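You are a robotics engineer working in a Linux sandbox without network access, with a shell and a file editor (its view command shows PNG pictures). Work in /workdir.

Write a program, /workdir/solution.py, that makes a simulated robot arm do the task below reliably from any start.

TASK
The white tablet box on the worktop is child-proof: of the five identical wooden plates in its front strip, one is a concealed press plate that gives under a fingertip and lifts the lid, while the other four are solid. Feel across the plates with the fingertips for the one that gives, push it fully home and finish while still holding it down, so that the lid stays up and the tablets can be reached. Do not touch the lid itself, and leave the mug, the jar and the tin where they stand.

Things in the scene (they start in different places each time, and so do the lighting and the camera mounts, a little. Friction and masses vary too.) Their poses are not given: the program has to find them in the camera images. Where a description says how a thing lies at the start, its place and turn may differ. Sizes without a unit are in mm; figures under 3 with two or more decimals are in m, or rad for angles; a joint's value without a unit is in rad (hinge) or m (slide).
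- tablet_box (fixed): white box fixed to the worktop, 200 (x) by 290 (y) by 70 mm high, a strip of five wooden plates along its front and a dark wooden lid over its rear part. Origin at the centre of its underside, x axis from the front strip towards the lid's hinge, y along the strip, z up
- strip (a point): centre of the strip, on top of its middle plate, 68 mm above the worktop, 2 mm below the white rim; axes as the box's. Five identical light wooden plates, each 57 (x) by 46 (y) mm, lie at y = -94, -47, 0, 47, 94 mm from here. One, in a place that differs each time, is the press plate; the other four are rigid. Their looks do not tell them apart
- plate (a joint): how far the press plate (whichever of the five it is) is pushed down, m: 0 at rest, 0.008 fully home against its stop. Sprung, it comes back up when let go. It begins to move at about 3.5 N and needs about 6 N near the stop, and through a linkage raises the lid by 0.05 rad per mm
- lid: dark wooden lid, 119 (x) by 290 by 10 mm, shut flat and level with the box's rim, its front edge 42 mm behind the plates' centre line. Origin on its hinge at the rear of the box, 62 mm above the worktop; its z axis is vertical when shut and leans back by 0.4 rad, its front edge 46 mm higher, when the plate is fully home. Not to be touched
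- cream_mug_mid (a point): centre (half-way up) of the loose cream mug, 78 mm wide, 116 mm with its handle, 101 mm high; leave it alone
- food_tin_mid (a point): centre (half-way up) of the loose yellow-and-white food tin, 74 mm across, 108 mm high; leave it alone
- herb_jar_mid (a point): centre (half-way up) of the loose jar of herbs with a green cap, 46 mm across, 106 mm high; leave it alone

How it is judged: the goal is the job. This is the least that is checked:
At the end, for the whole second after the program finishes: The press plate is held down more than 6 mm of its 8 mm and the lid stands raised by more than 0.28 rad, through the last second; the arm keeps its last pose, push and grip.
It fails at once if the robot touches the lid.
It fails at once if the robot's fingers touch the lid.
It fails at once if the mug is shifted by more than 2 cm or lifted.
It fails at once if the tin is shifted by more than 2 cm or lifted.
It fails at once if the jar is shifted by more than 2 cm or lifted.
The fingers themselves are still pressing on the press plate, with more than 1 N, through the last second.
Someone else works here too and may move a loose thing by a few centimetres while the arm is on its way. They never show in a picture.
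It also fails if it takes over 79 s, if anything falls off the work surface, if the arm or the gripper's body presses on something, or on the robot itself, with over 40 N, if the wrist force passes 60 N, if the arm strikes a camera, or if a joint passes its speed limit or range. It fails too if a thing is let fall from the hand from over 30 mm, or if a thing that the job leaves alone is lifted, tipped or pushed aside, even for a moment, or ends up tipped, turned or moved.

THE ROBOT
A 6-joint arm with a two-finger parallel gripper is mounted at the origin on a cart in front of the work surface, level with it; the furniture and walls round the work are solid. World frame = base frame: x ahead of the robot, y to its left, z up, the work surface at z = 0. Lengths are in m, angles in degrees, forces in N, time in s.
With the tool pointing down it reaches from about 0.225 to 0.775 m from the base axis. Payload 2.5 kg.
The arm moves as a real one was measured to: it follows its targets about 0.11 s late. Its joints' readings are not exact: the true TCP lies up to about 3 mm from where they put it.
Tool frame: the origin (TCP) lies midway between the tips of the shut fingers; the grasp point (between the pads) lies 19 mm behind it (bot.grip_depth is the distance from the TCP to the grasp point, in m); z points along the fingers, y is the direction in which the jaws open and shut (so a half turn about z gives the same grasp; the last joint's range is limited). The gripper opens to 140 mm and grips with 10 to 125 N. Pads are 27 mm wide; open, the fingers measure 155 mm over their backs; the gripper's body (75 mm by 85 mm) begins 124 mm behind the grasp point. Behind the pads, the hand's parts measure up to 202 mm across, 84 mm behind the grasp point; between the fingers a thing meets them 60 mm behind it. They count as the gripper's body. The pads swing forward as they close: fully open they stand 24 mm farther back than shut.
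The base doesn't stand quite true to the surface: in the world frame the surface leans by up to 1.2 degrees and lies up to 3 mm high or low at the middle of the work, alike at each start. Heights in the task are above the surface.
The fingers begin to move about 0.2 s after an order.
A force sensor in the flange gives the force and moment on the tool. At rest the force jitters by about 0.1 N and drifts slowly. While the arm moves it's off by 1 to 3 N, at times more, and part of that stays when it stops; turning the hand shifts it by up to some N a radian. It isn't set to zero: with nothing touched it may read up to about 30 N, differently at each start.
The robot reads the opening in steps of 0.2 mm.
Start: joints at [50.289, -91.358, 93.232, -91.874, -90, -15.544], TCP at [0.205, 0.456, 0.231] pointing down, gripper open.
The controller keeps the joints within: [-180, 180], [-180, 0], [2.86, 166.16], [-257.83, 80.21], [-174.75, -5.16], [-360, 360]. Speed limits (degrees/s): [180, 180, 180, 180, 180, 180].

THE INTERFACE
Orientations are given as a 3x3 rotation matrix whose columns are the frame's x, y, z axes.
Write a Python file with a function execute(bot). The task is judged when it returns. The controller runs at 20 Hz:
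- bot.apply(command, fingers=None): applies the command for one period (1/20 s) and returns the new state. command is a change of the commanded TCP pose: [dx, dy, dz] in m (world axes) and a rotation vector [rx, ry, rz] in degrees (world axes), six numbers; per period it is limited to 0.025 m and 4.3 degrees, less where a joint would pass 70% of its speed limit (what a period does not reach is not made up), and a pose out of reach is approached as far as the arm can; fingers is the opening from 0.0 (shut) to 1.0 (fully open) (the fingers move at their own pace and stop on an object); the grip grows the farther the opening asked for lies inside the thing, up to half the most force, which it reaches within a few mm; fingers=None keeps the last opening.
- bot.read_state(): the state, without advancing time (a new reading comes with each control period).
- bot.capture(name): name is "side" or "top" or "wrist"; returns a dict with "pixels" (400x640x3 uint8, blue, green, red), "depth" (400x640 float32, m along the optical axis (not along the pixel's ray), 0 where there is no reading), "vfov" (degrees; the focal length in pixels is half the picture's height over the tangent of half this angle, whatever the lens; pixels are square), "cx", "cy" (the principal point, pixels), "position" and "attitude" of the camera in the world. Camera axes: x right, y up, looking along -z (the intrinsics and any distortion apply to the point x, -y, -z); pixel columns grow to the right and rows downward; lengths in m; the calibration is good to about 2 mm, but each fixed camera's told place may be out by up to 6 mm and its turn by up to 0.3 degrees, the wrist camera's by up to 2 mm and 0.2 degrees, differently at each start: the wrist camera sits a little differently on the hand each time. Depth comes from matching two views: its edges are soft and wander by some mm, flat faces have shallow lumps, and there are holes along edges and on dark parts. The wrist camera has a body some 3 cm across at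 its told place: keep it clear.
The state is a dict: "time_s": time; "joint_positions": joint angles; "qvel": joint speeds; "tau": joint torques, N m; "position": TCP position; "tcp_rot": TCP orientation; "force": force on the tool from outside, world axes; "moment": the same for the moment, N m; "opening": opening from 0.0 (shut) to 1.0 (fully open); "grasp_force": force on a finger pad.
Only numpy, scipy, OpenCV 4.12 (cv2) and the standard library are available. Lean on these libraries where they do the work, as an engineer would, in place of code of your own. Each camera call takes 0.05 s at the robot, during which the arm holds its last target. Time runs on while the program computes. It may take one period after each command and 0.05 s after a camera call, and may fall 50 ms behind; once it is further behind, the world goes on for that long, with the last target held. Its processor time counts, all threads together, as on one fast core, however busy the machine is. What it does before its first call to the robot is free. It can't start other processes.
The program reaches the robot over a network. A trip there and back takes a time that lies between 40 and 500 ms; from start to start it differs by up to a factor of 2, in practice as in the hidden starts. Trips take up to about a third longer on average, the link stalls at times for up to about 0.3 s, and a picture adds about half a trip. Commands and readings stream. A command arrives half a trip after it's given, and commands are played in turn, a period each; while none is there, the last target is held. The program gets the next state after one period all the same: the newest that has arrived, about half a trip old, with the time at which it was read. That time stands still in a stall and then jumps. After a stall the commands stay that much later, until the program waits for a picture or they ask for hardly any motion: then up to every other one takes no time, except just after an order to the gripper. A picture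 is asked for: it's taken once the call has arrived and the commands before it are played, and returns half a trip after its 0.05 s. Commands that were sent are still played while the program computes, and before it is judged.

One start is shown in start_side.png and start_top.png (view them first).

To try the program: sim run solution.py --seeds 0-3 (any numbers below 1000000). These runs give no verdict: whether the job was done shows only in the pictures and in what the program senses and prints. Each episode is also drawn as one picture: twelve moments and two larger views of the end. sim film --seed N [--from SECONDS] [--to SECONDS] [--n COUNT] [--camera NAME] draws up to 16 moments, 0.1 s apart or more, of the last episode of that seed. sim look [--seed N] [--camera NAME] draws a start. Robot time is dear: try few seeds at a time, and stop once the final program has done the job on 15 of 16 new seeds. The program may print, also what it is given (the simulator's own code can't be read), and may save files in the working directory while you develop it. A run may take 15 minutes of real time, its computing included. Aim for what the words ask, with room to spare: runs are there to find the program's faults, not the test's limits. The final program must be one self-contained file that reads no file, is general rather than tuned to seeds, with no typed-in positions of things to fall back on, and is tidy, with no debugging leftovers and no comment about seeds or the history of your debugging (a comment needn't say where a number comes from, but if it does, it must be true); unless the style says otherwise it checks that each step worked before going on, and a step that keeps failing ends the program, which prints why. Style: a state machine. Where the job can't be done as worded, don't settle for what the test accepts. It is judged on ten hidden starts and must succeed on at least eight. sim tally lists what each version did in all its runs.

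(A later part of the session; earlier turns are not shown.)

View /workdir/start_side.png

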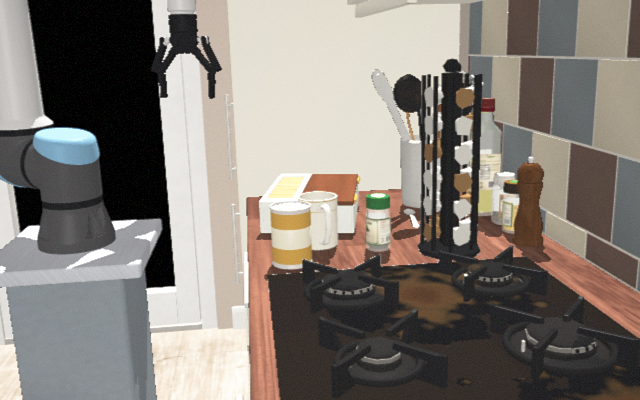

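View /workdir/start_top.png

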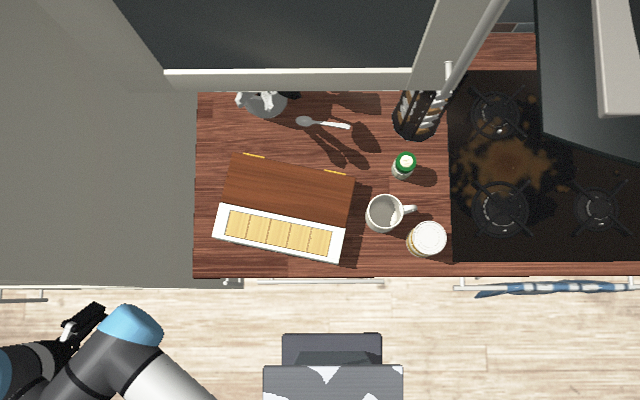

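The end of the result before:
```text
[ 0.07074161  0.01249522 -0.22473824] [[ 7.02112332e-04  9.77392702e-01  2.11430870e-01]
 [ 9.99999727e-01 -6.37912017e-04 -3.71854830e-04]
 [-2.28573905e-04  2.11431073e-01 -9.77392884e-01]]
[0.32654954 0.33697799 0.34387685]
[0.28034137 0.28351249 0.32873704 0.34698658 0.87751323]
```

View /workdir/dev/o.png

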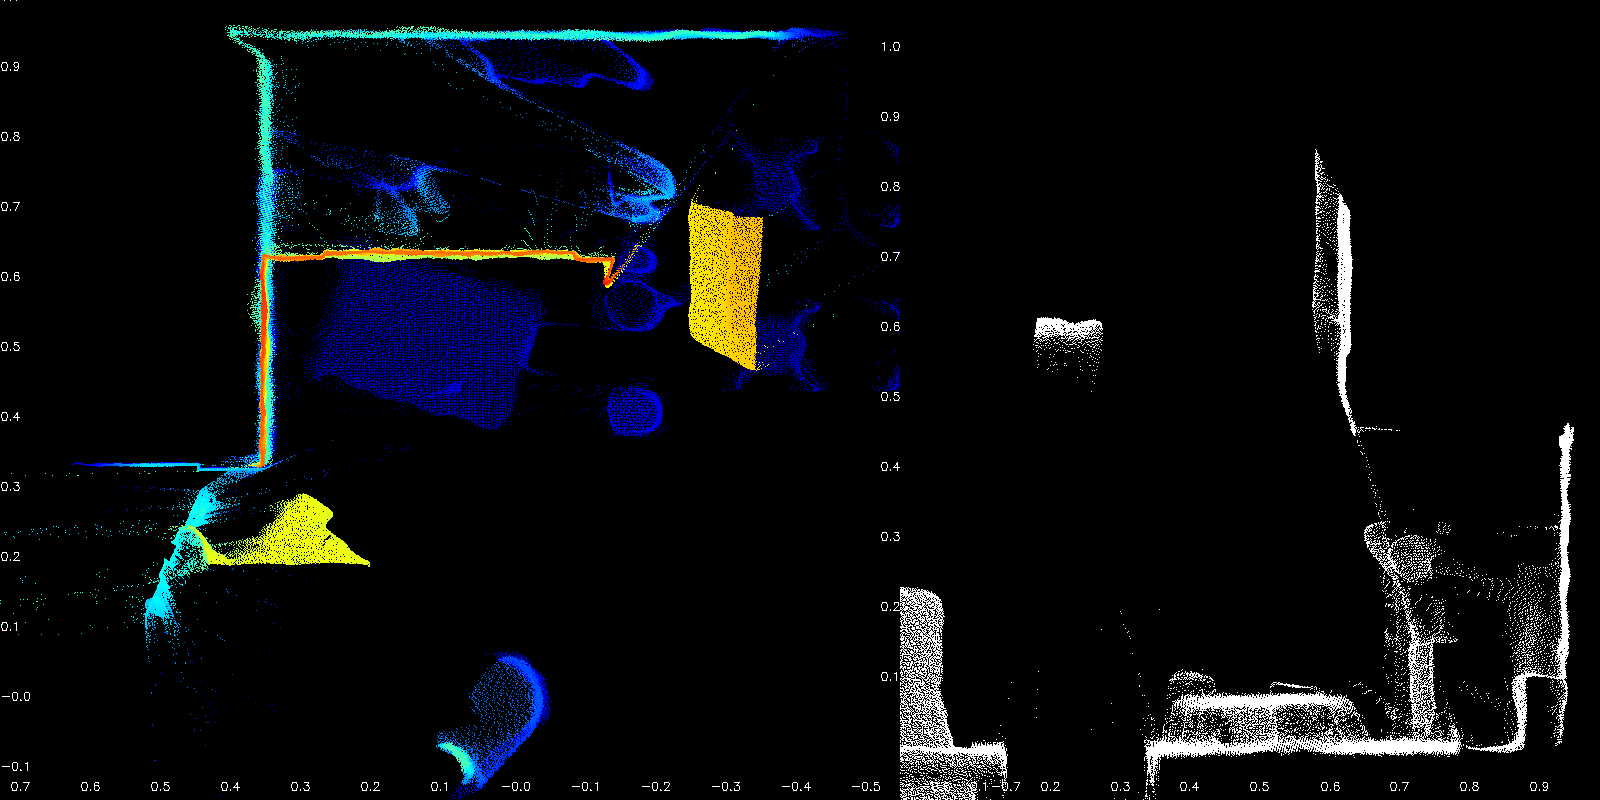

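```bash
cd /workdir; cat > dev/v3.py <<'E'
import pickle,glob,numpy as np,cv2
rows=[]
for f in sorted(glob.glob('dev/g_*.pkl')):
    c=pickle.load(open(f,'rb'))['top']
    im=c['pixels'][120:280,180:460];h=cv2.cvtColor(im,cv2.COLOR_BGR2HSV)
    rows.append(np.hstack([im,cv2.applyColorMap(np.clip(h[...,0].astype(int)*6,0,255).astype('u1'),2),cv2.applyColorMap(h[...,1],2)]))
    m=(h[...,0]>17)&(h[...,0]<35)&(h[...,1]>55)&(h[...,2]>150);print(np.percentile(h[m],[5,50,95],axis=0))
cv2.imwrite('dev/o.png',cv2.resize(np.vstack(rows),None,fx=2,fy=2,interpolation=0))
E
python3 dev/v3.py
```

View /workdir/dev/o.png

```text
[[ 19.  74. 232.]
 [ 24.  89. 254.]
 [ 27. 118. 255.]]
[[ 18.  94. 226.]
 [ 22. 110. 250.]
 [ 24. 123. 254.]]
[[ 20.  72. 243.]
 [ 23.  84. 253.]
 [ 25. 105. 255.]]
[[ 19.  66. 237.]
 [ 24.  79. 253.]
 [ 26. 104. 255.]]
```

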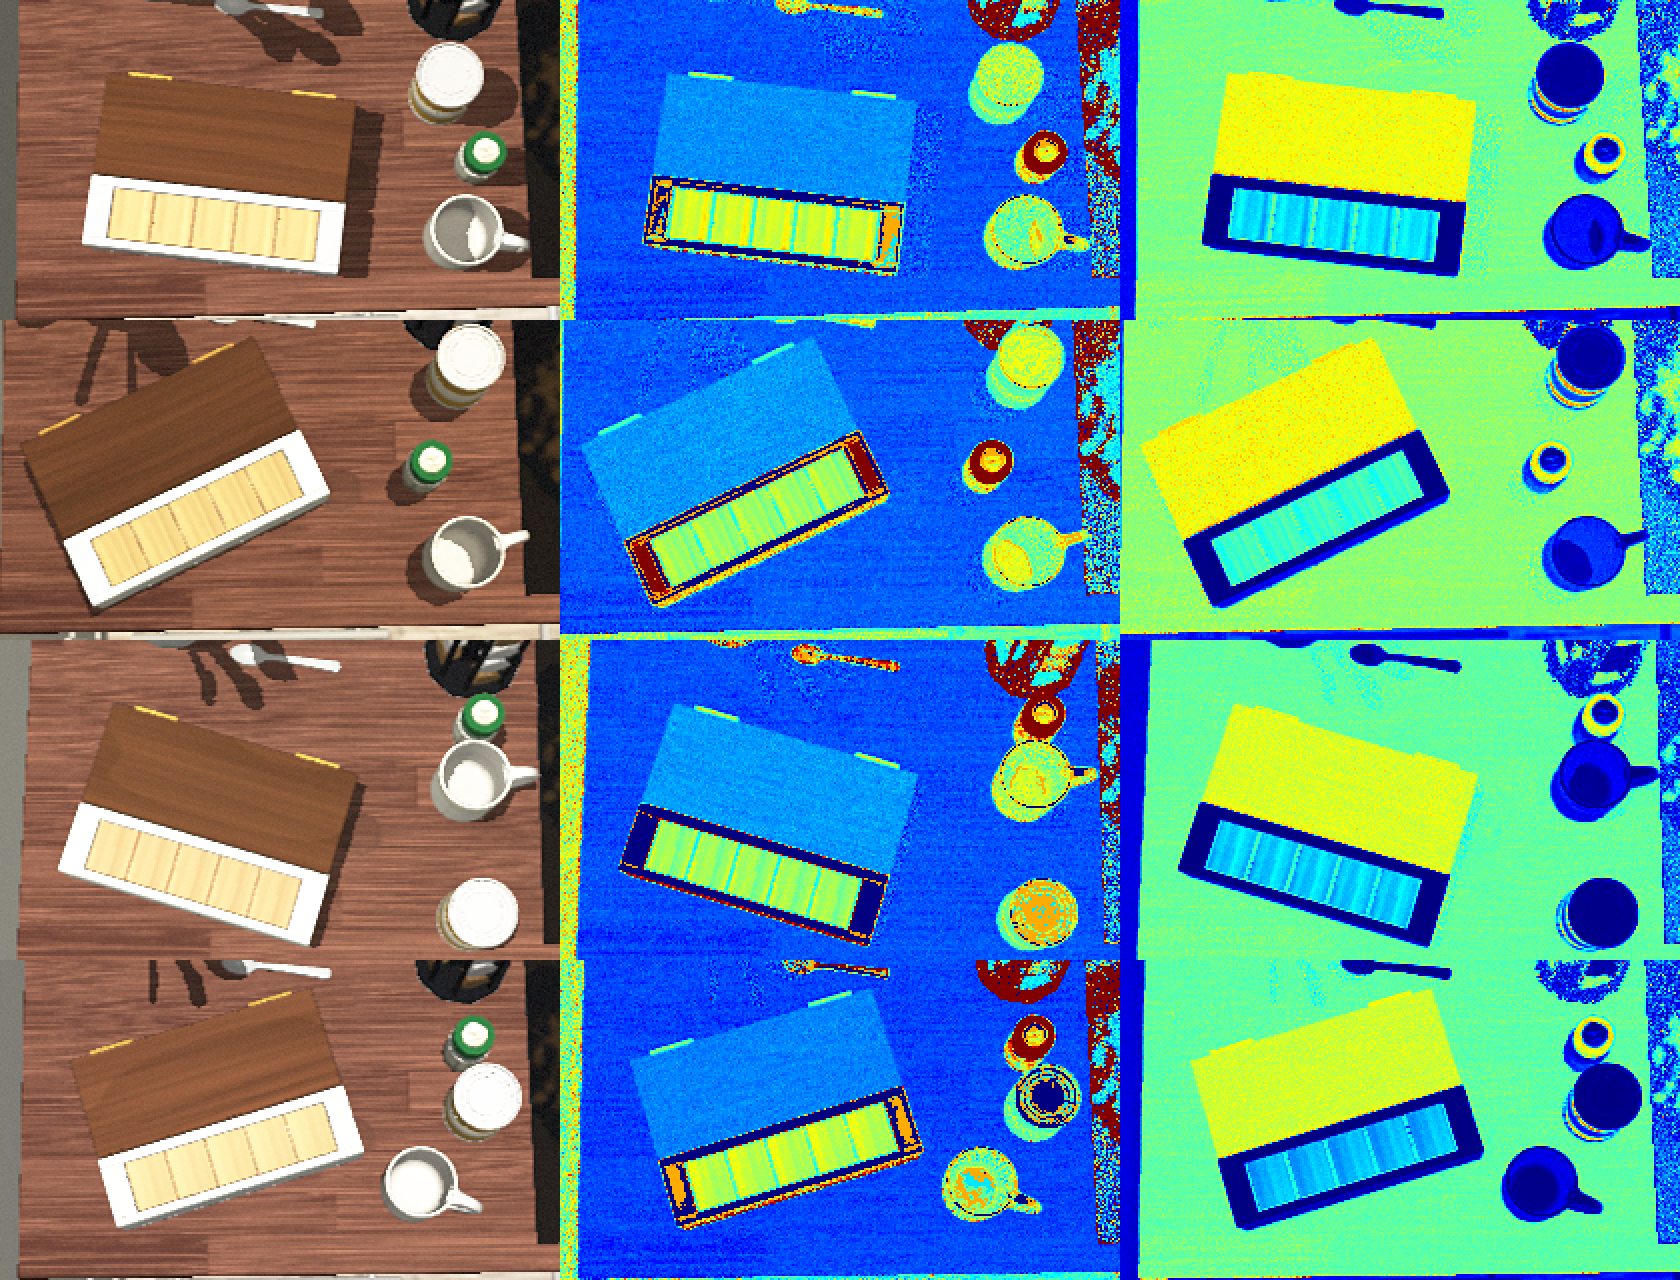

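```bash
cd /workdir; cat > dev/base.py <<'E'
import cv2
import numpy as np
from scipy.spatial.transform import Rotation

PERIOD = 0.05
STRIP_Z = 0.068
STRIP_SIZE = np.array([0.057, 0.234])

def rays(view, cols, rows):
    focal = view["pixels"].shape[0] / 2 / np.tan(np.radians(view["vfov"] / 2))
    local = np.stack([(cols - view["cx"]) / focal, (view["cy"] - rows) / focal, -np.ones(np.shape(cols))], axis=-1)
    return local @ np.asarray(view["attitude"]).T

def find_strip(view):
    hue, sat, _ = cv2.split(cv2.cvtColor(cv2.GaussianBlur(view["pixels"], (3, 3), 0), cv2.COLOR_BGR2HSV))
    eye=np.asarray(view["position"])
    best=None
    for s in (20,35,50,65):
        mask=((hue>=16)&(hue<=36)&(sat>=s)).astype('u1')
        mask=cv2.morphologyEx(mask,cv2.MORPH_CLOSE,np.ones((3,3)))
        mask=cv2.morphologyEx(mask,cv2.MORPH_OPEN,np.ones((3,3)))
        for c in cv2.findContours(mask,cv2.RETR_LIST,cv2.CHAIN_APPROX_NONE)[0]:
            if len(c)<100: continue
            r=rays(view,c[:,0,0],c[:,0,1]);P=eye+r*((STRIP_Z-eye[2])/r[:,2:])
            ce,sz,a=cv2.minAreaRect(P[:,:2].astype('f4'))
            if sz[0]>sz[1]: sz=sz[::-1];a+=90
            e=np.abs(sz-STRIP_SIZE).max()
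            if e<0.012 and (best is None or e<best[0]): best=(e,np.array(ce),(a+90)%180-90,sz,s)
    return best

def tool(yaw):
    return Rotation.from_euler('z',yaw,degrees=True).as_matrix()@np.diag([1.,-1,-1])
E
cat dev/base.py > dev/e1.py; cat >> dev/e1.py <<'E'
import pickle
def execute(bot):
    s=bot.read_state();pos=np.array(s['position']);rot=np.array(s['tcp_rot']);log=[];views={}
    def step(p,R=None,f=None):
        nonlocal s,pos,rot
        R=rot if R is None else R
        s=bot.apply([*(p-pos),*Rotation.from_matrix(R@rot.T).as_rotvec(degrees=True)],f);pos=np.array(p);rot=R
        log.append([s['time_s'],*pos,*s['position'],*s['force'],s['opening']])
    def move(p,R,v=.2):
        p=np.array(p);p0=pos.copy();R0=rot.copy();rv=Rotation.from_matrix(R@R0.T).as_rotvec()
        n=int(max(np.linalg.norm(p-p0)/v,np.linalg.norm(rv)/.7,.4)*1.5/PERIOD)
        for t in np.arange(1,n+1)/n:
            t=t*t*(3-2*t);step(p0+t*(p-p0),Rotation.from_rotvec(t*rv).as_matrix()@R0)
    def wait(n):
        for _ in range(n): step(pos)
    views['top']=bot.capture('top');b=find_strip(views['top']);print(b)
    step(pos,f=0.);
    R=tool(b[2]);c=np.r_[b[1],STRIP_Z]
    move([.19,.25,.231],rot)
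    move([.27,.14,.21],tool(30))
    move(c-.06*R[:,0]+[0,0,.09],R);wait(20)
    views['w']=bot.capture('wrist');b=find_strip(views['w']);print(b,s['joint_positions'],s['position']-pos)
    views['side']=bot.capture('side')
    R=tool(b[2]);c=np.r_[b[1],STRIP_Z]
    move(c+[0,0,.03],R);move(c+[0,0,.008],R);wait(20)
    f0=s['force'][2]
    for i in range(500):
        step(pos-[0,0,.00004])
        if s['force'][2]-f0>15:break
    wait(40)
    views['w2']=bot.capture('wrist')
    for i in range(20): step(pos+[0,0,.0001])
    wait(20)
    pickle.dump((views,np.array(log)),open('/workdir/dev/e1.pkl','wb'))
E
python3 - <<'E'
import sys,glob,pickle;sys.path.insert(0,'dev');from base import *
for f in sorted(glob.glob('dev/g_*.pkl')):print(find_strip(pickle.load(open(f,'rb'))['top']))
E
sim run dev/e1.py --seeds 1; python3 -c "import matplotlib"; ls pics
```

```text
(np.float64(0.001381141304969774), array([0.45461512, 0.09006904]), -8.312019348144531, (0.0570102296769619, 0.2353811413049698), 65)
(np.float64(0.00048668420314787464), array([0.46801174, 0.09968344]), 24.72100830078125, (0.05717303231358528, 0.2344866842031479), 65)
(np.float64(0.0006742588877677938), array([0.45799148, 0.12092777]), -16.449172973632812, (0.05632574111223221, 0.23374156653881073), 65)
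(np.float64(0.0013592727184295675), array([0.48176944, 0.06774409]), 16.56270980834961, (0.055640727281570435, 0.23435337841510773), 65)
seed 1: ran (32.17 s)
  peaks (forces smoothed over 0.04 s; joint_speed as a share of its limit): {'wrist_N': 20.19, 'joint_speed': 0.17}
  printed:
    (np.float64(0.00048668420314787464), array([0.46801174, 0.09968344]), 24.72100830078125, (0.05717303231358528, 0.2344866842031479), 65)
    (np.float64(0.0022877428531646593), array([0.4717761 , 0.09404242]), 25.21656036376953, (0.05793106183409691, 0.23628774285316467), 65) [  -8.37160094 -101.68167399  113.0592407  -101.37777717  -90.00021046
      -33.09243796] [ 1.71023672e-06 -2.25717688e-06  3.88741049e-07]
seed 1 drawn, picture: /workdir/pics/film_5_1.png
1 run
film_5_1.png
look_1.png
look_2.png
Traceback (most recent call last):
  File "<string>", line 1, in <module>
    import matplotlib
ModuleNotFoundError: No module named 'matplotlib'
```

```bash
cd /workdir; python3 - <<'E'
import pickle,numpy as np,cv2
np.set_printoptions(suppress=True,precision=2,linewidth=150)
v,L=pickle.load(open('dev/e1.pkl','rb'))
cv2.imwrite('dev/o.png',np.vstack([np.hstack([v['w']['pixels'],v['w2']['pixels']]),np.hstack([v['side']['pixels'],v['top']['pixels']])]))
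L[:,1:7]*=1000
print(L[::8][:, [0,1,2,3,4,5,6,7,8,9,10]])
print(L[-125:-60:2][:,[0,3,6,9]])
E
```

View /workdir/dev/o.png

View /workdir/pics/film_5_1.png

```text
[[  0.24 204.7  456.19 231.2  204.7  456.19 231.2    1.24  -9.11  -3.88   1.  ]
 [  0.63 202.27 422.08 231.17 204.45 452.7  231.08   1.63  -7.91  -4.62   0.84]
 [  1.04 196.99 348.11 231.09 201.04 403.15 231.23   1.38  -9.14  -3.38   0.11]
 [  1.42 191.91 276.79 231.03 195.99 330.93 231.27   1.87  -8.51  -4.44   0.  ]
 [  1.84 190.35 249.52 230.91 191.11 263.74 231.13   1.18  -8.85  -3.64   0.  ]
 [  2.24 212.12 219.58 225.19 193.86 244.77 230.03   1.75  -8.    -3.84   0.  ]
 [  2.64 247.88 170.42 215.81 222.13 206.09 222.63   0.23  -9.24  -3.44   0.  ]
 [  3.03 269.65 140.48 210.09 255.83 159.69 213.74  -0.74  -9.88  -4.22   0.  ]
 [  3.43 299.5  126.55 199.31 271.58 139.42 209.47  -3.29  -9.63  -3.45   0.  ]
 [  3.84 368.1   95.29 174.45 317.81 118.4  192.87  -3.38  -9.85  -3.75   0.  ]
 [  4.23 412.78  74.92 158.26 384.06  88.09 168.75  -2.45 -10.84  -4.45   0.  ]
 [  4.64 413.51  74.59 158.   413.24  74.68 158.02  -3.33 -10.33  -3.67   0.  ]
 [  5.01 413.51  74.59 158.   413.51  74.59 158.    -3.72  -9.75  -3.91   0.  ]
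 [  6.01 422.61  77.63 148.62 413.51  74.59 158.    -3.54  -9.93  -3.86   0.  ]
 [  6.41 470.63  93.66  99.18 441.23  83.65 130.    -2.93  -9.8   -3.22   0.  ]
 [  6.81 471.78  94.04  84.28 471.48  93.95  96.9   -2.48  -9.65  -3.8    0.  ]
 [  7.21 471.78  94.04  76.   471.74  94.04  78.97  -3.59 -10.75  -3.98   0.  ]
 [  7.58 471.78  94.04  76.   471.77  94.05  76.    -3.44 -10.5   -3.45   0.  ]
 [  8.01 471.78  94.04  76.   471.76  94.04  75.99  -3.62 -10.34  -3.47   0.  ]
 [  8.41 471.78  94.04  75.72 471.77  94.04  75.93  -3.67 -10.2   -3.48   0.  ]
 [  8.81 471.78  94.04  75.4  471.78  94.04  75.62  -3.54  -9.98  -3.29   0.  ]
 [  9.2  471.78  94.04  75.08 471.77  94.05  75.31  -3.61 -10.3   -3.43   0.  ]
 [  9.58 471.78  94.04  74.76 471.77  94.04  75.    -3.77 -10.29  -3.36   0.  ]
 [  9.99 471.78  94.04  74.44 471.77  94.04  74.67  -4.11 -10.4   -3.45   0.  ]
 [ 10.4  471.78  94.04  74.12 471.78  94.04  74.32  -3.31 -10.14  -3.35   0.  ]
 [ 10.8  471.78  94.04  73.8  471.78  94.04  74.01  -3.31 -10.46  -3.32   0.  ]
 [ 11.21 471.78  94.04  73.48 471.77  94.04  73.7   -2.98 -10.4   -3.27   0.  ]
 [ 11.59 471.78  94.04  73.16 471.77  94.04  73.4   -2.89 -10.75  -3.52   0.  ]
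 [ 11.99 471.78  94.04  72.84 471.77  94.05  73.07  -2.46 -11.08  -3.48   0.  ]
 [ 12.41 471.78  94.04  72.52 471.78  94.04  72.74  -3.07 -10.82  -3.41   0.  ]
 [ 12.8  471.78  94.04  72.2  471.77  94.04  72.43  -2.97 -10.41  -3.07   0.  ]
 [ 13.2  471.78  94.04  71.88 471.78  94.04  72.11  -3.29 -10.88  -3.09   0.  ]
 [ 13.6  471.78  94.04  71.56 471.78  94.04  71.79  -2.86 -10.38  -2.97   0.  ]
 [ 14.   471.78  94.04  71.24 471.78  94.04  71.47  -2.73 -10.14  -3.4    0.  ]
 [ 14.39 471.78  94.04  70.92 471.77  94.04  71.15  -2.91 -10.14  -3.65   0.  ]
 [ 14.81 471.78  94.04  70.6  471.78  94.04  70.83  -2.92 -10.19  -3.88   0.  ]
 [ 15.21 471.78  94.04  70.28 471.79  94.04  70.53  -3.66 -10.39  -2.61  -0.  ]
 [ 15.6  471.78  94.04  69.96 471.83  94.02  70.35  -4.58 -10.6   -0.51  -0.  ]
 [ 15.98 471.78  94.04  69.64 471.82  94.02  70.04  -4.99 -10.3   -0.47  -0.  ]
 [ 16.41 471.78  94.04  69.32 471.83  94.01  69.69  -5.27 -10.69   0.07  -0.  ]
 [ 16.81 471.78  94.04  69.   471.84  94.01  69.39  -5.35 -10.37   0.02  -0.  ]
 [ 17.2  471.78  94.04  68.68 471.83  94.01  69.07  -5.13 -10.59  -0.01  -0.  ]
 [ 17.61 471.78  94.04  68.36 471.85  93.99  68.77  -5.45 -10.3    0.15  -0.  ]
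 [ 18.01 471.78  94.04  68.04 471.84  94.01  68.42  -5.17 -10.04   0.24  -0.  ]
 [ 18.4  471.78  94.04  67.72 471.85  94.    68.12  -4.84 -10.49   0.3   -0.  ]
 [ 18.81 471.78  94.04  67.4  471.85  94.    67.8   -4.91 -10.62   0.28  -0.  ]
 [ 19.2  471.78  94.04  67.08 471.86  93.99  67.5   -5.02 -10.99   0.67  -0.  ]
 [ 19.61 471.78  94.04  66.76 471.85  93.99  67.16  -4.9  -11.17   0.56  -0.  ]
 [ 20.   471.78  94.04  66.44 471.86  93.99  66.86  -4.93 -10.98   0.32  -0.  ]
 [ 20.4  471.78  94.04  66.12 471.86  93.98  66.54  -5.18 -11.51   0.21  -0.  ]
 [ 20.79 471.78  94.04  65.8  471.86  93.99  66.24  -4.97 -11.25   0.88  -0.  ]
 [ 21.2  471.78  94.04  65.48 471.87  93.97  65.9   -4.59 -11.47   0.6   -0.  ]
 [ 21.61 471.78  94.04  65.16 471.86  93.98  65.59  -4.92 -11.58   1.16  -0.  ]
 [ 21.99 471.78  94.04  64.84 471.88  93.98  65.3   -4.88 -11.45   0.96  -0.  ]
 [ 22.41 471.78  94.04  64.52 471.88  93.98  64.98  -4.96 -11.14   0.93  -0.  ]
 [ 22.81 471.78  94.04  64.2  471.88  93.97  64.63  -4.58 -10.94   1.21  -0.  ]
 [ 23.19 471.78  94.04  63.88 471.88  93.97  64.34  -4.84 -10.72   1.4   -0.  ]
 [ 23.59 471.78  94.04  63.56 471.89  93.97  64.02  -4.79 -10.59   1.54  -0.  ]
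 [ 23.98 471.78  94.04  63.24 471.88  93.97  63.71  -4.4  -10.91   1.26  -0.  ]
 [ 24.4  471.78  94.04  62.92 471.9   93.96  63.4   -4.54 -10.59   1.3   -0.  ]
 [ 24.81 471.78  94.04  62.6  471.89  93.96  63.07  -4.44 -10.53   1.58  -0.  ]
 [ 25.19 471.78  94.04  62.28 471.9   93.95  62.77  -4.35 -10.85   1.54  -0.  ]
 [ 25.61 471.78  94.04  61.96 471.91  93.96  62.44  -4.62 -10.31   1.8   -0.  ]
 [ 26.   471.78  94.04  61.64 471.95  93.92  62.32  -6.67 -10.52   6.7   -0.  ]
 [ 26.41 471.78  94.04  61.32 471.99  93.9   62.22  -9.12 -10.71  11.76  -0.  ]
 [ 26.8  471.78  94.04  61.32 472.03  93.89  62.17 -10.8  -11.    15.02  -0.  ]
 [ 27.21 471.78  94.04  61.32 472.01  93.91  62.15 -10.67 -11.08  14.56  -0.  ]
 [ 27.6  471.78  94.04  61.32 472.02  93.91  62.16 -10.49 -10.88  14.84  -0.  ]
 [ 28.01 471.78  94.04  61.32 472.03  93.9   62.17 -10.57 -10.7   14.87  -0.  ]
 [ 28.37 471.78  94.04  61.32 472.02  93.91  62.16 -10.48 -10.96  14.71  -0.  ]
 [ 29.1  471.78  94.04  62.12 471.98  93.92  62.28  -7.81 -10.56   8.33  -0.  ]
 [ 29.48 471.78  94.04  62.92 471.89  93.96  62.59  -4.41 -10.35   1.24  -0.  ]
 [ 29.88 471.78  94.04  63.32 471.89  93.96  63.43  -4.58 -10.38   0.8   -0.  ]
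 [ 30.3  471.78  94.04  63.32 471.89  93.97  63.57  -4.53 -10.72   1.07  -0.  ]
 [ 30.69 471.78  94.04  63.32 471.89  93.96  63.56  -4.55 -10.65   0.88  -0.  ]]
[[24.21 63.08 63.54  1.38]
 [24.3  63.   63.48  1.81]
 [24.4  62.92 63.4   1.3 ]
 [24.51 62.84 63.3   1.31]
 [24.61 62.76 63.23  1.67]
 [24.71 62.68 63.16  1.12]
 [24.81 62.6  63.07  1.58]
 [24.91 62.52 63.    1.37]
 [25.   62.44 62.92  1.53]
 [25.07 62.36 62.87  1.62]
 [25.19 62.28 62.77  1.54]
 [25.3  62.2  62.69  1.66]
 [25.4  62.12 62.6   1.73]
 [25.49 62.04 62.53  1.38]
 [25.61 61.96 62.44  1.8 ]
 [25.69 61.88 62.4   2.73]
 [25.81 61.8  62.37  4.37]
 [25.9  61.72 62.34  5.62]
 [26.   61.64 62.32  6.7 ]
 [26.11 61.56 62.29  8.02]
 [26.21 61.48 62.27  9.21]
 [26.3  61.4  62.24 10.49]
 [26.41 61.32 62.22 11.76]
 [26.51 61.32 62.2  13.19]
 [26.61 61.32 62.17 14.06]
 [26.69 61.32 62.17 15.25]
 [26.8  61.32 62.17 15.02]
 [26.8  61.32 62.17 15.02]
 [27.   61.32 62.16 15.  ]
 [27.11 61.32 62.16 14.92]
 [27.21 61.32 62.15 14.56]
 [27.3  61.32 62.17 14.77]
 [27.39 61.32 62.15 14.76]]
```

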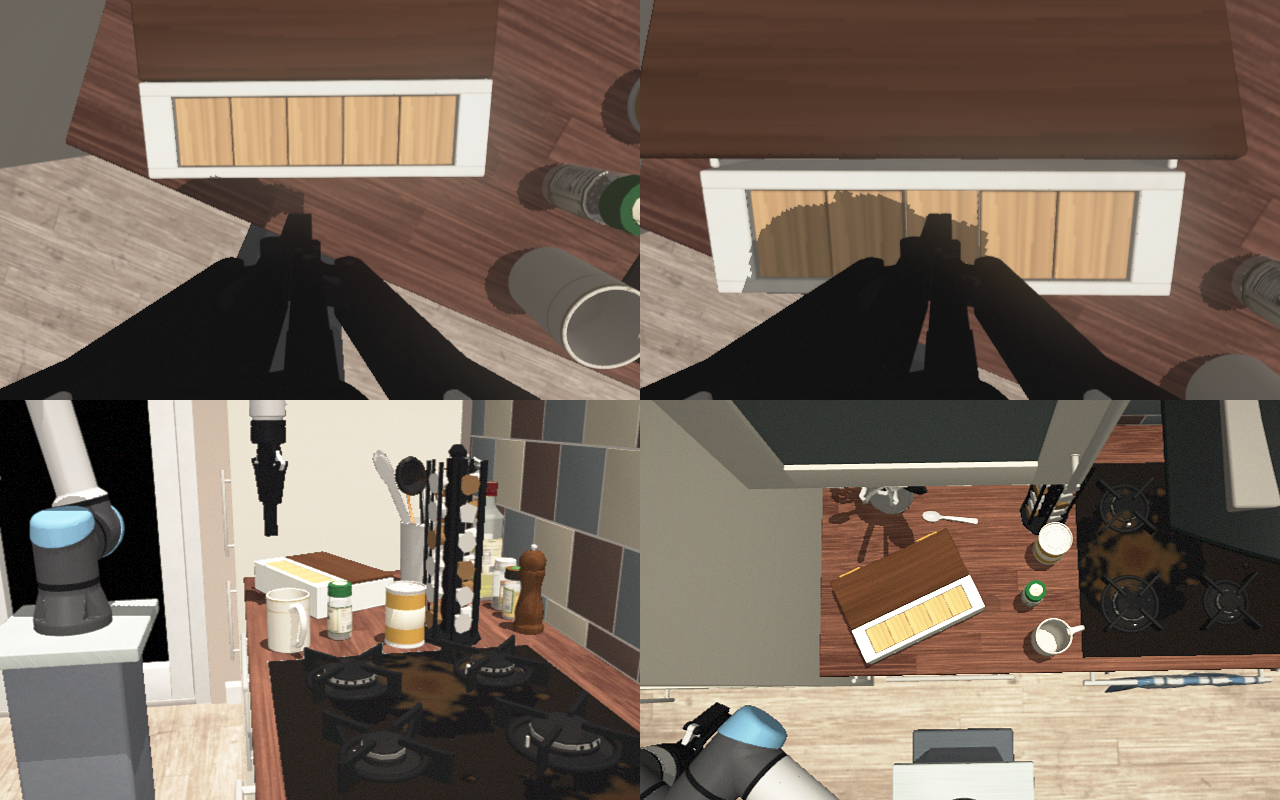

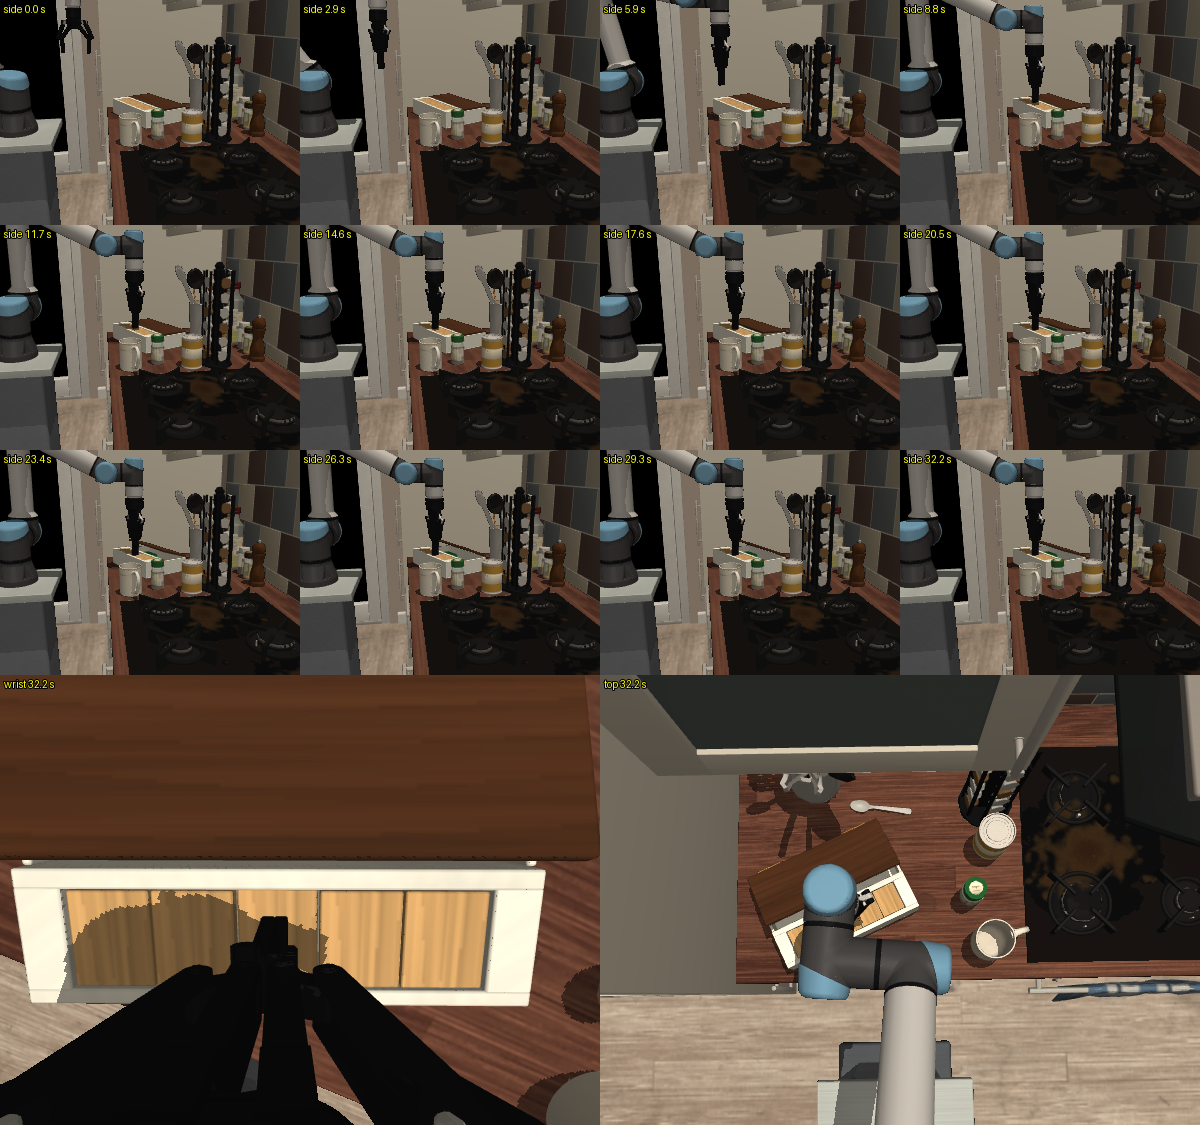

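```bash
cd /workdir; cat > solution.py <<'E'
"""Open the child-proof tablet box: feel for its press plate and hold it fully down.

LOCATE -> APPROACH -> SURVEY -> HOVER -> FEEL -> SEAT -> VERIFY -> DONE
                                  ^       |               |
                                  +--- RELEASE <----------+

Lengths are in m, forces in N, times in s and angles in rad.
"""
from dataclasses import dataclass
from enum import Enum, auto

import cv2
import numpy as np
from scipy.spatial.transform import Rotation

# The box. Offsets are from the centre of the strip, in the box's axes.
STRIP_HEIGHT = 0.068
STRIP_SIZE = np.array([0.057, 0.234])
PLATE_OFFSETS = (-0.094, -0.047, 0.0, 0.047, 0.094)
LID_PATCH_X = (0.065, 0.135)    # a part of the lid, well inside its edges
LID_PATCH_Y = 0.11
LID_UP = 0.33                   # the lid leans by 0.4 with the plate fully home

# Motion.
PERIOD = 0.05
PEAK_SPEED = 0.25
PEAK_TURN_RATE = 0.9
SWING_RADIUS = 0.33             # swinging this close to the base clears the furniture
LOOK_OFFSET = np.array([-0.06, 0.0, 0.09])  # the fingers do not hide the strip from here
FIRST_GAP = 0.008               # start of a press above a height seen by camera
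NEXT_GAP = 0.003                # start of a press above a height felt on the last plate
LIFT_GAP = 0.008

# Touch.
FEEL_SPEED = 0.003
MAX_LEAD = 0.001                # the target is never further than this below the last reading
MAX_DEPTH = 0.018               # a press gives up this far below the expected surface
TOUCH_FORCE = 2.0               # less than it takes to move the press plate
FIRM_FORCE = 10.0               # more than it takes to bring the press plate home
HOLD_FORCE = 14.0
HOLD_TOLERANCE = 3.0
BUMP_FORCE = 20.0
STIFFNESS = 16000.0             # N per m of target, against something solid
MIN_GIVE = 0.004

MAX_TRIES = 3
MAX_PRESSES = 2 * len(PLATE_OFFSETS)
DEADLINE = 75.0

UP = np.array([0.0, 0.0, 1.0])


class Failure(Exception):
    """The job cannot go on."""


# ------------------------------------------------------------------------------- vision

@dataclass
class Strip:
    """The pose of the strip of plates; its x axis points towards the lid."""
    centre: np.ndarray
    yaw: float

    @property
    def axes(self):
        return Rotation.from_euler("z", self.yaw).as_matrix()

    def to_world(self, offset):
        return self.centre + self.axes @ offset

    def to_local(self, points):
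        return (points - self.centre) @ self.axes


def pixel_rays(view, cols, rows):
    """World directions through pixels, scaled to unit depth along the optical axis."""
    focal = view["depth"].shape[0] / 2 / np.tan(np.radians(view["vfov"]) / 2)
    rays = np.column_stack([(cols - view["cx"]) / focal, (view["cy"] - rows) / focal,
                            -np.ones(len(cols))])
    return rays @ np.asarray(view["attitude"]).T


def point_cloud(view):
    """World points of every other pixel that has a depth."""
    rows, cols = 2 * np.array(np.nonzero(view["depth"][::2, ::2]))
    return view["position"] + pixel_rays(view, cols, rows) * view["depth"][rows, cols][:, None]


def lid_points(cloud, strip):
    """The points where the lid should be, shut or raised, in the strip's frame."""
    local = strip.to_local(cloud)
    x, y, z = local.T
    return local[(x > LID_PATCH_X[0]) & (x < LID_PATCH_X[1]) & (np.abs(y) < LID_PATCH_Y)
                 & (z > -0.02) & (z < 0.07)]


def strip_candidates(view):
    """Strip-sized patches of colour that stand out from a white surround, best fit first."""
    smooth = cv2.GaussianBlur(view["pixels"], (3, 3), 0)
    saturation = cv2.cvtColor(smooth, cv2.COLOR_BGR2HSV)[..., 1]
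    eye = np.asarray(view["position"])
    kernel = np.ones((3, 3), np.uint8)
    found = []
    for level in range(20, 100, 15):
        mask = (saturation > level).astype(np.uint8)
        mask = cv2.morphologyEx(mask, cv2.MORPH_OPEN, kernel)
        for contour in cv2.findContours(mask, cv2.RETR_LIST, cv2.CHAIN_APPROX_NONE)[0]:
            if len(contour) < 100:
                continue
            rays = pixel_rays(view, *contour[:, 0].T)
            outline = eye + rays * (STRIP_HEIGHT - eye[2]) / rays[:, 2:]
            outline = outline[:, :2].astype(np.float32)
            centre, size, angle = cv2.minAreaRect(outline)
            if size[0] > size[1]:
                size, angle = size[::-1], angle + 90
            misfit = np.abs(size - STRIP_SIZE).max()
            if misfit < 0.01 and cv2.contourArea(outline) > 0.75 * STRIP_SIZE.prod():
                found.append((misfit, Strip(np.append(centre, STRIP_HEIGHT), np.radians(angle))))
    return [strip for _, strip in sorted(found, key=lambda entry: entry[0])]


def find_strip(view):
    """The strip, confirmed by its height and by the lid beside it; None if it is not seen."""
    cloud = point_cloud(view)
    for strip in strip_candidates(view):
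        local = strip.to_local(cloud)
        on_plates = (np.abs(local[:, :2]) < 0.4 * STRIP_SIZE).all(axis=1)
        heights = local[on_plates & (np.abs(local[:, 2]) < 0.025), 2]
        if len(heights) < 100:
            continue
        centre = strip.centre + np.median(heights) * UP
        strip = max((Strip(centre, strip.yaw + turn) for turn in (0.0, np.pi)),
                    key=lambda option: len(lid_points(cloud, option)))
        if len(lid_points(cloud, strip)) >= 100:
            return strip
    return None


def lid_angle(view, strip):
    """How far the lid leans back, from a plane fitted to it; None if it is not seen."""
    points = lid_points(point_cloud(view), strip)
    if len(points) < 100:
        return None
    design = np.column_stack([points[:, :2], np.ones(len(points))])
    slope = np.linalg.lstsq(design, points[:, 2], rcond=None)[0][0]
    return -np.arctan(slope)


# ---------------------------------------------------------------------------------- arm

def pointing_down(yaw):
    """Tool orientation with the fingers down and the tool's x axis at this yaw."""
    return Rotation.from_euler("xz", [np.pi, yaw])


class Arm:
    """Keeps the commanded pose and the force sensor's zero, and moves the tool."""

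    def __init__(self, bot):
        self.bot = bot
        self.state = bot.read_state()
        self.target = np.array(self.state["position"])
        self.attitude = Rotation.from_matrix(self.state["tcp_rot"])
        self.zero = np.array(self.state["force"])

    @property
    def height(self):
        return self.state["position"][2]

    @property
    def force(self):
        return self.state["force"] - self.zero

    def step(self, target, attitude=None, fingers=None):
        """Command a pose for one period."""
        if attitude is None:
            attitude = self.attitude
        turn = (attitude * self.attitude.inv()).as_rotvec(degrees=True)
        self.state = self.bot.apply(np.concatenate([target - self.target, turn]), fingers)
        self.target, self.attitude = target, attitude
        if self.state["time_s"] > DEADLINE:
            raise Failure("out of time")

    def move(self, goal, attitude=None, guarded=True):
        """A smooth straight move; a guarded one stops if the hand meets something."""
        start, start_attitude = self.target, self.attitude
        turn = np.zeros(3) if attitude is None else (attitude * start_attitude.inv()).as_rotvec()
        duration = max(1.5 * np.linalg.norm(goal - start) / PEAK_SPEED,
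                       1.5 * np.linalg.norm(turn) / PEAK_TURN_RATE, 0.5)
        for phase in np.linspace(0.0, 1.0, int(np.ceil(duration / PERIOD)) + 1)[1:]:
            share = phase * phase * (3 - 2 * phase)
            self.step(start + share * (goal - start),
                      Rotation.from_rotvec(share * turn) * start_attitude)
            if guarded and np.linalg.norm(self.force) > BUMP_FORCE:
                raise Failure("the hand met something on its way")

    def settle(self):
        """Wait until the readings show the arm at rest on its target."""
        for _ in range(round(3.0 / PERIOD)):
            self.step(self.target)
            if np.linalg.norm(self.state["position"] - self.target) < 0.0003:
                return
        raise Failure("the arm did not reach its target")

    def mean_force(self, count=5):
        """Hold still and average this many fresh force readings."""
        readings = {}
        while len(readings) < count:
            self.step(self.target)
            readings[self.state["time_s"]] = self.force
        return np.mean(list(readings.values()), axis=0)

    def tare(self):
        self.zero = self.zero + self.mean_force()

    def press(self, floor):
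        """Push down until the resistance is firm; return the heights of touch and stop.

        The target is tied to the newest reading, which bounds the force however late
        the readings come.
        """
        touch = self.height
        while self.force[2] < FIRM_FORCE:
            if self.force[2] < TOUCH_FORCE:
                touch = self.height
            if self.height < floor:
                raise Failure("nothing firm was felt where the plate should be")
            height = max(self.target[2] - FEEL_SPEED * PERIOD, self.height - MAX_LEAD)
            self.step(np.append(self.target[:2], min(height, self.target[2])))
        return touch, self.height


# ------------------------------------------------------------------------ state machine

class State(Enum):
    LOCATE = auto()
    APPROACH = auto()
    SURVEY = auto()
    HOVER = auto()
    FEEL = auto()
    RELEASE = auto()
    SEAT = auto()
    VERIFY = auto()
    DONE = auto()


class Job:
    """Each state is a method that does its step, checks it and returns the next state."""

    def __init__(self, bot):
        self.bot = bot
        self.arm = Arm(bot)
        self.strip = None
        self.plate = 0          # index of the plate being tried
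        self.direction = 1      # which way along the strip the search goes
        self.presses = 0
        self.surface = None     # best known height of the plates' tops
        self.give = 0.0         # how far the last plate went down

    def run(self):
        handlers = {State.LOCATE: self.locate, State.APPROACH: self.approach,
                    State.SURVEY: self.survey, State.HOVER: self.hover,
                    State.FEEL: self.feel, State.RELEASE: self.release,
                    State.SEAT: self.seat, State.VERIFY: self.verify}
        state = State.LOCATE
        try:
            while state is not State.DONE:
                state = handlers[state]()
        except Failure as reason:
            self.report(f"FAILED in {state.name}: {reason}")

    def report(self, text):
        print(f"[{self.arm.state['time_s']:5.1f} s] {text}")

    def see_strip(self, camera):
        for _ in range(MAX_TRIES):
            strip = find_strip(self.bot.capture(camera))
            if strip is not None:
                x_axis = strip.axes[:, 0]
                self.report(f"{camera} camera: strip at {np.round(strip.centre, 4)}, turned "
                            f"{np.degrees(np.arctan2(x_axis[1], x_axis[0])):.1f} degrees")
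                return strip
        raise Failure(f"the {camera} camera does not show the strip")

    def see_lid(self):
        for camera in ("wrist", "top") * MAX_TRIES:
            angle = lid_angle(self.bot.capture(camera), self.strip)
            if angle is not None:
                return angle
        raise Failure("no camera shows the lid")

    def locate(self):
        """Find the strip roughly, from above."""
        self.strip = self.see_strip("top")
        return State.APPROACH

    def approach(self):
        """Shut the fingers, draw in, swing round and reach out to look at the strip."""
        arm = self.arm
        look = self.strip.to_world(LOOK_OFFSET)
        attitude = pointing_down(self.strip.yaw)
        drawn_in, swung = (np.append(SWING_RADIUS * xy / np.linalg.norm(xy), arm.target[2])
                           for xy in (arm.target[:2], look[:2]))
        arm.step(arm.target, fingers=0.0)
        arm.move(drawn_in)
        arm.move(swung, attitude)
        arm.move(look)
        arm.settle()
        arm.tare()
        if arm.state["opening"] > 0.02:
            raise Failure("the fingers did not shut")
        return State.SURVEY

    def survey(self):
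        """Measure the strip from close by, and go over its first plate."""
        rough, self.strip = self.strip, self.see_strip("wrist")
        if np.linalg.norm((self.strip.centre - rough.centre)[:2]) > 0.03:
            raise Failure("the two cameras disagree about the strip")
        self.surface = self.strip.centre[2]
        self.arm.move(self.over_plate(self.arm.target[2]), pointing_down(self.strip.yaw))
        return State.HOVER

    def over_plate(self, height):
        return np.append(self.strip.to_world([0.0, PLATE_OFFSETS[self.plate], 0.0])[:2], height)

    def hover(self):
        """Stop just above the plate and zero the force sensor there."""
        self.arm.move(self.over_plate(self.surface + (NEXT_GAP if self.presses else FIRST_GAP)))
        self.arm.settle()
        self.arm.tare()
        return State.FEEL

    def feel(self):
        """Press the plate firmly and tell whether it gave."""
        touch, stop = self.arm.press(floor=self.surface - MAX_DEPTH)
        self.presses += 1
        self.give = touch - stop
        lid = self.see_lid()
        self.report(f"plate {self.plate + 1}: firm at {stop * 1000:.1f} mm, "
                    f"gave {self.give * 1000:.1f} mm, lid at {lid:.2f} rad")
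        # A shift of the sensor's zero can hide the light first touch; the lid then tells.
        if self.give > MIN_GIVE or lid > LID_UP / 2:
            self.surface = max(self.surface, touch)
            return State.SEAT
        self.surface = stop
        return State.RELEASE

    def release(self):
        """Lift off and choose the neighbouring plate, turning back at the strip's end."""
        self.arm.move(self.over_plate(self.surface + LIFT_GAP), guarded=False)
        self.arm.settle()
        if self.presses >= MAX_PRESSES:
            raise Failure("no plate opened the lid")
        if not 0 <= self.plate + self.direction < len(PLATE_OFFSETS):
            self.direction = -self.direction
        self.plate += self.direction
        return State.HOVER

    def seat(self):
        """Trim the push until the plate rests on its stop with the holding force."""
        for _ in range(3 * MAX_TRIES):
            excess = self.arm.mean_force()[2] - HOLD_FORCE
            if abs(excess) < HOLD_TOLERANCE:
                return State.VERIFY
            self.arm.move(self.arm.target + 0.8 * excess / STIFFNESS * UP, guarded=False)
            self.bot.capture("wrist")   # returns only once the move has been played
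        raise Failure("the holding force would not settle")

    def verify(self):
        """Finish, still pressing, if the lid is up and the push is steady."""
        lid = self.see_lid()
        push = self.arm.mean_force(10)[2]
        if lid < LID_UP:
            self.report(f"plate {self.plate + 1} did not raise the lid ({lid:.2f} rad)")
            return State.RELEASE
        if push < FIRM_FORCE:
            return State.SEAT
        self.report(f"holding plate {self.plate + 1} home with {push:.1f} N, "
                    f"lid up by {lid:.2f} rad")
        return State.DONE


def execute(bot):
    Job(bot).run()
E
cat > dev/off.py <<'E'
import sys,glob,pickle,time;sys.path.insert(0,'.');from solution import *
print(pointing_down(.4).as_matrix())
for f in sorted(glob.glob('dev/g_*.pkl')):
    v=pickle.load(open(f,'rb'))['top'];t=time.time();s=find_strip(v);print(s,len(strip_candidates(v)),time.time()-t,lid_angle(v,s))
v,L=pickle.load(open('dev/e1.pkl','rb'))
s=find_strip(v['w']);print(s,len(strip_candidates(v['w'])))
for k in('w','w2'):print(lid_angle(v[k],s),len(lid_points(point_cloud(v[k]),s)))
E
python3 dev/off.py
```

```text
[[ 9.21060994e-01  3.89418342e-01  4.76899926e-17]
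 [ 3.89418342e-01 -9.21060994e-01 -1.12797440e-16]
 [ 0.00000000e+00  1.22464680e-16 -1.00000000e+00]]
Strip(centre=array([0.45461902, 0.09009564, 0.07594774]), yaw=np.float64(6.138113202064991)) 4 0.02696824073791504 0.04491031358819342
Strip(centre=array([0.46799678, 0.09967018, 0.06300713]), yaw=np.float64(0.43086950381255734)) 6 0.025623559951782227 -0.022351923509490258
Strip(centre=array([0.45802224, 0.12092553, 0.07028649]), yaw=np.float64(5.997300423639815)) 4 0.024497509002685547 -0.0015471041300765583
Strip(centre=array([0.48178035, 0.06770788, 0.06694648]), yaw=np.float64(0.2886080323334048)) 4 0.02511429786682129 -0.012166210065464166
Strip(centre=array([0.47177845, 0.09403274, 0.07121147]), yaw=np.float64(0.4389730369564777)) 5
0.004287048871123316 3454
0.4073136516616184 15169
```

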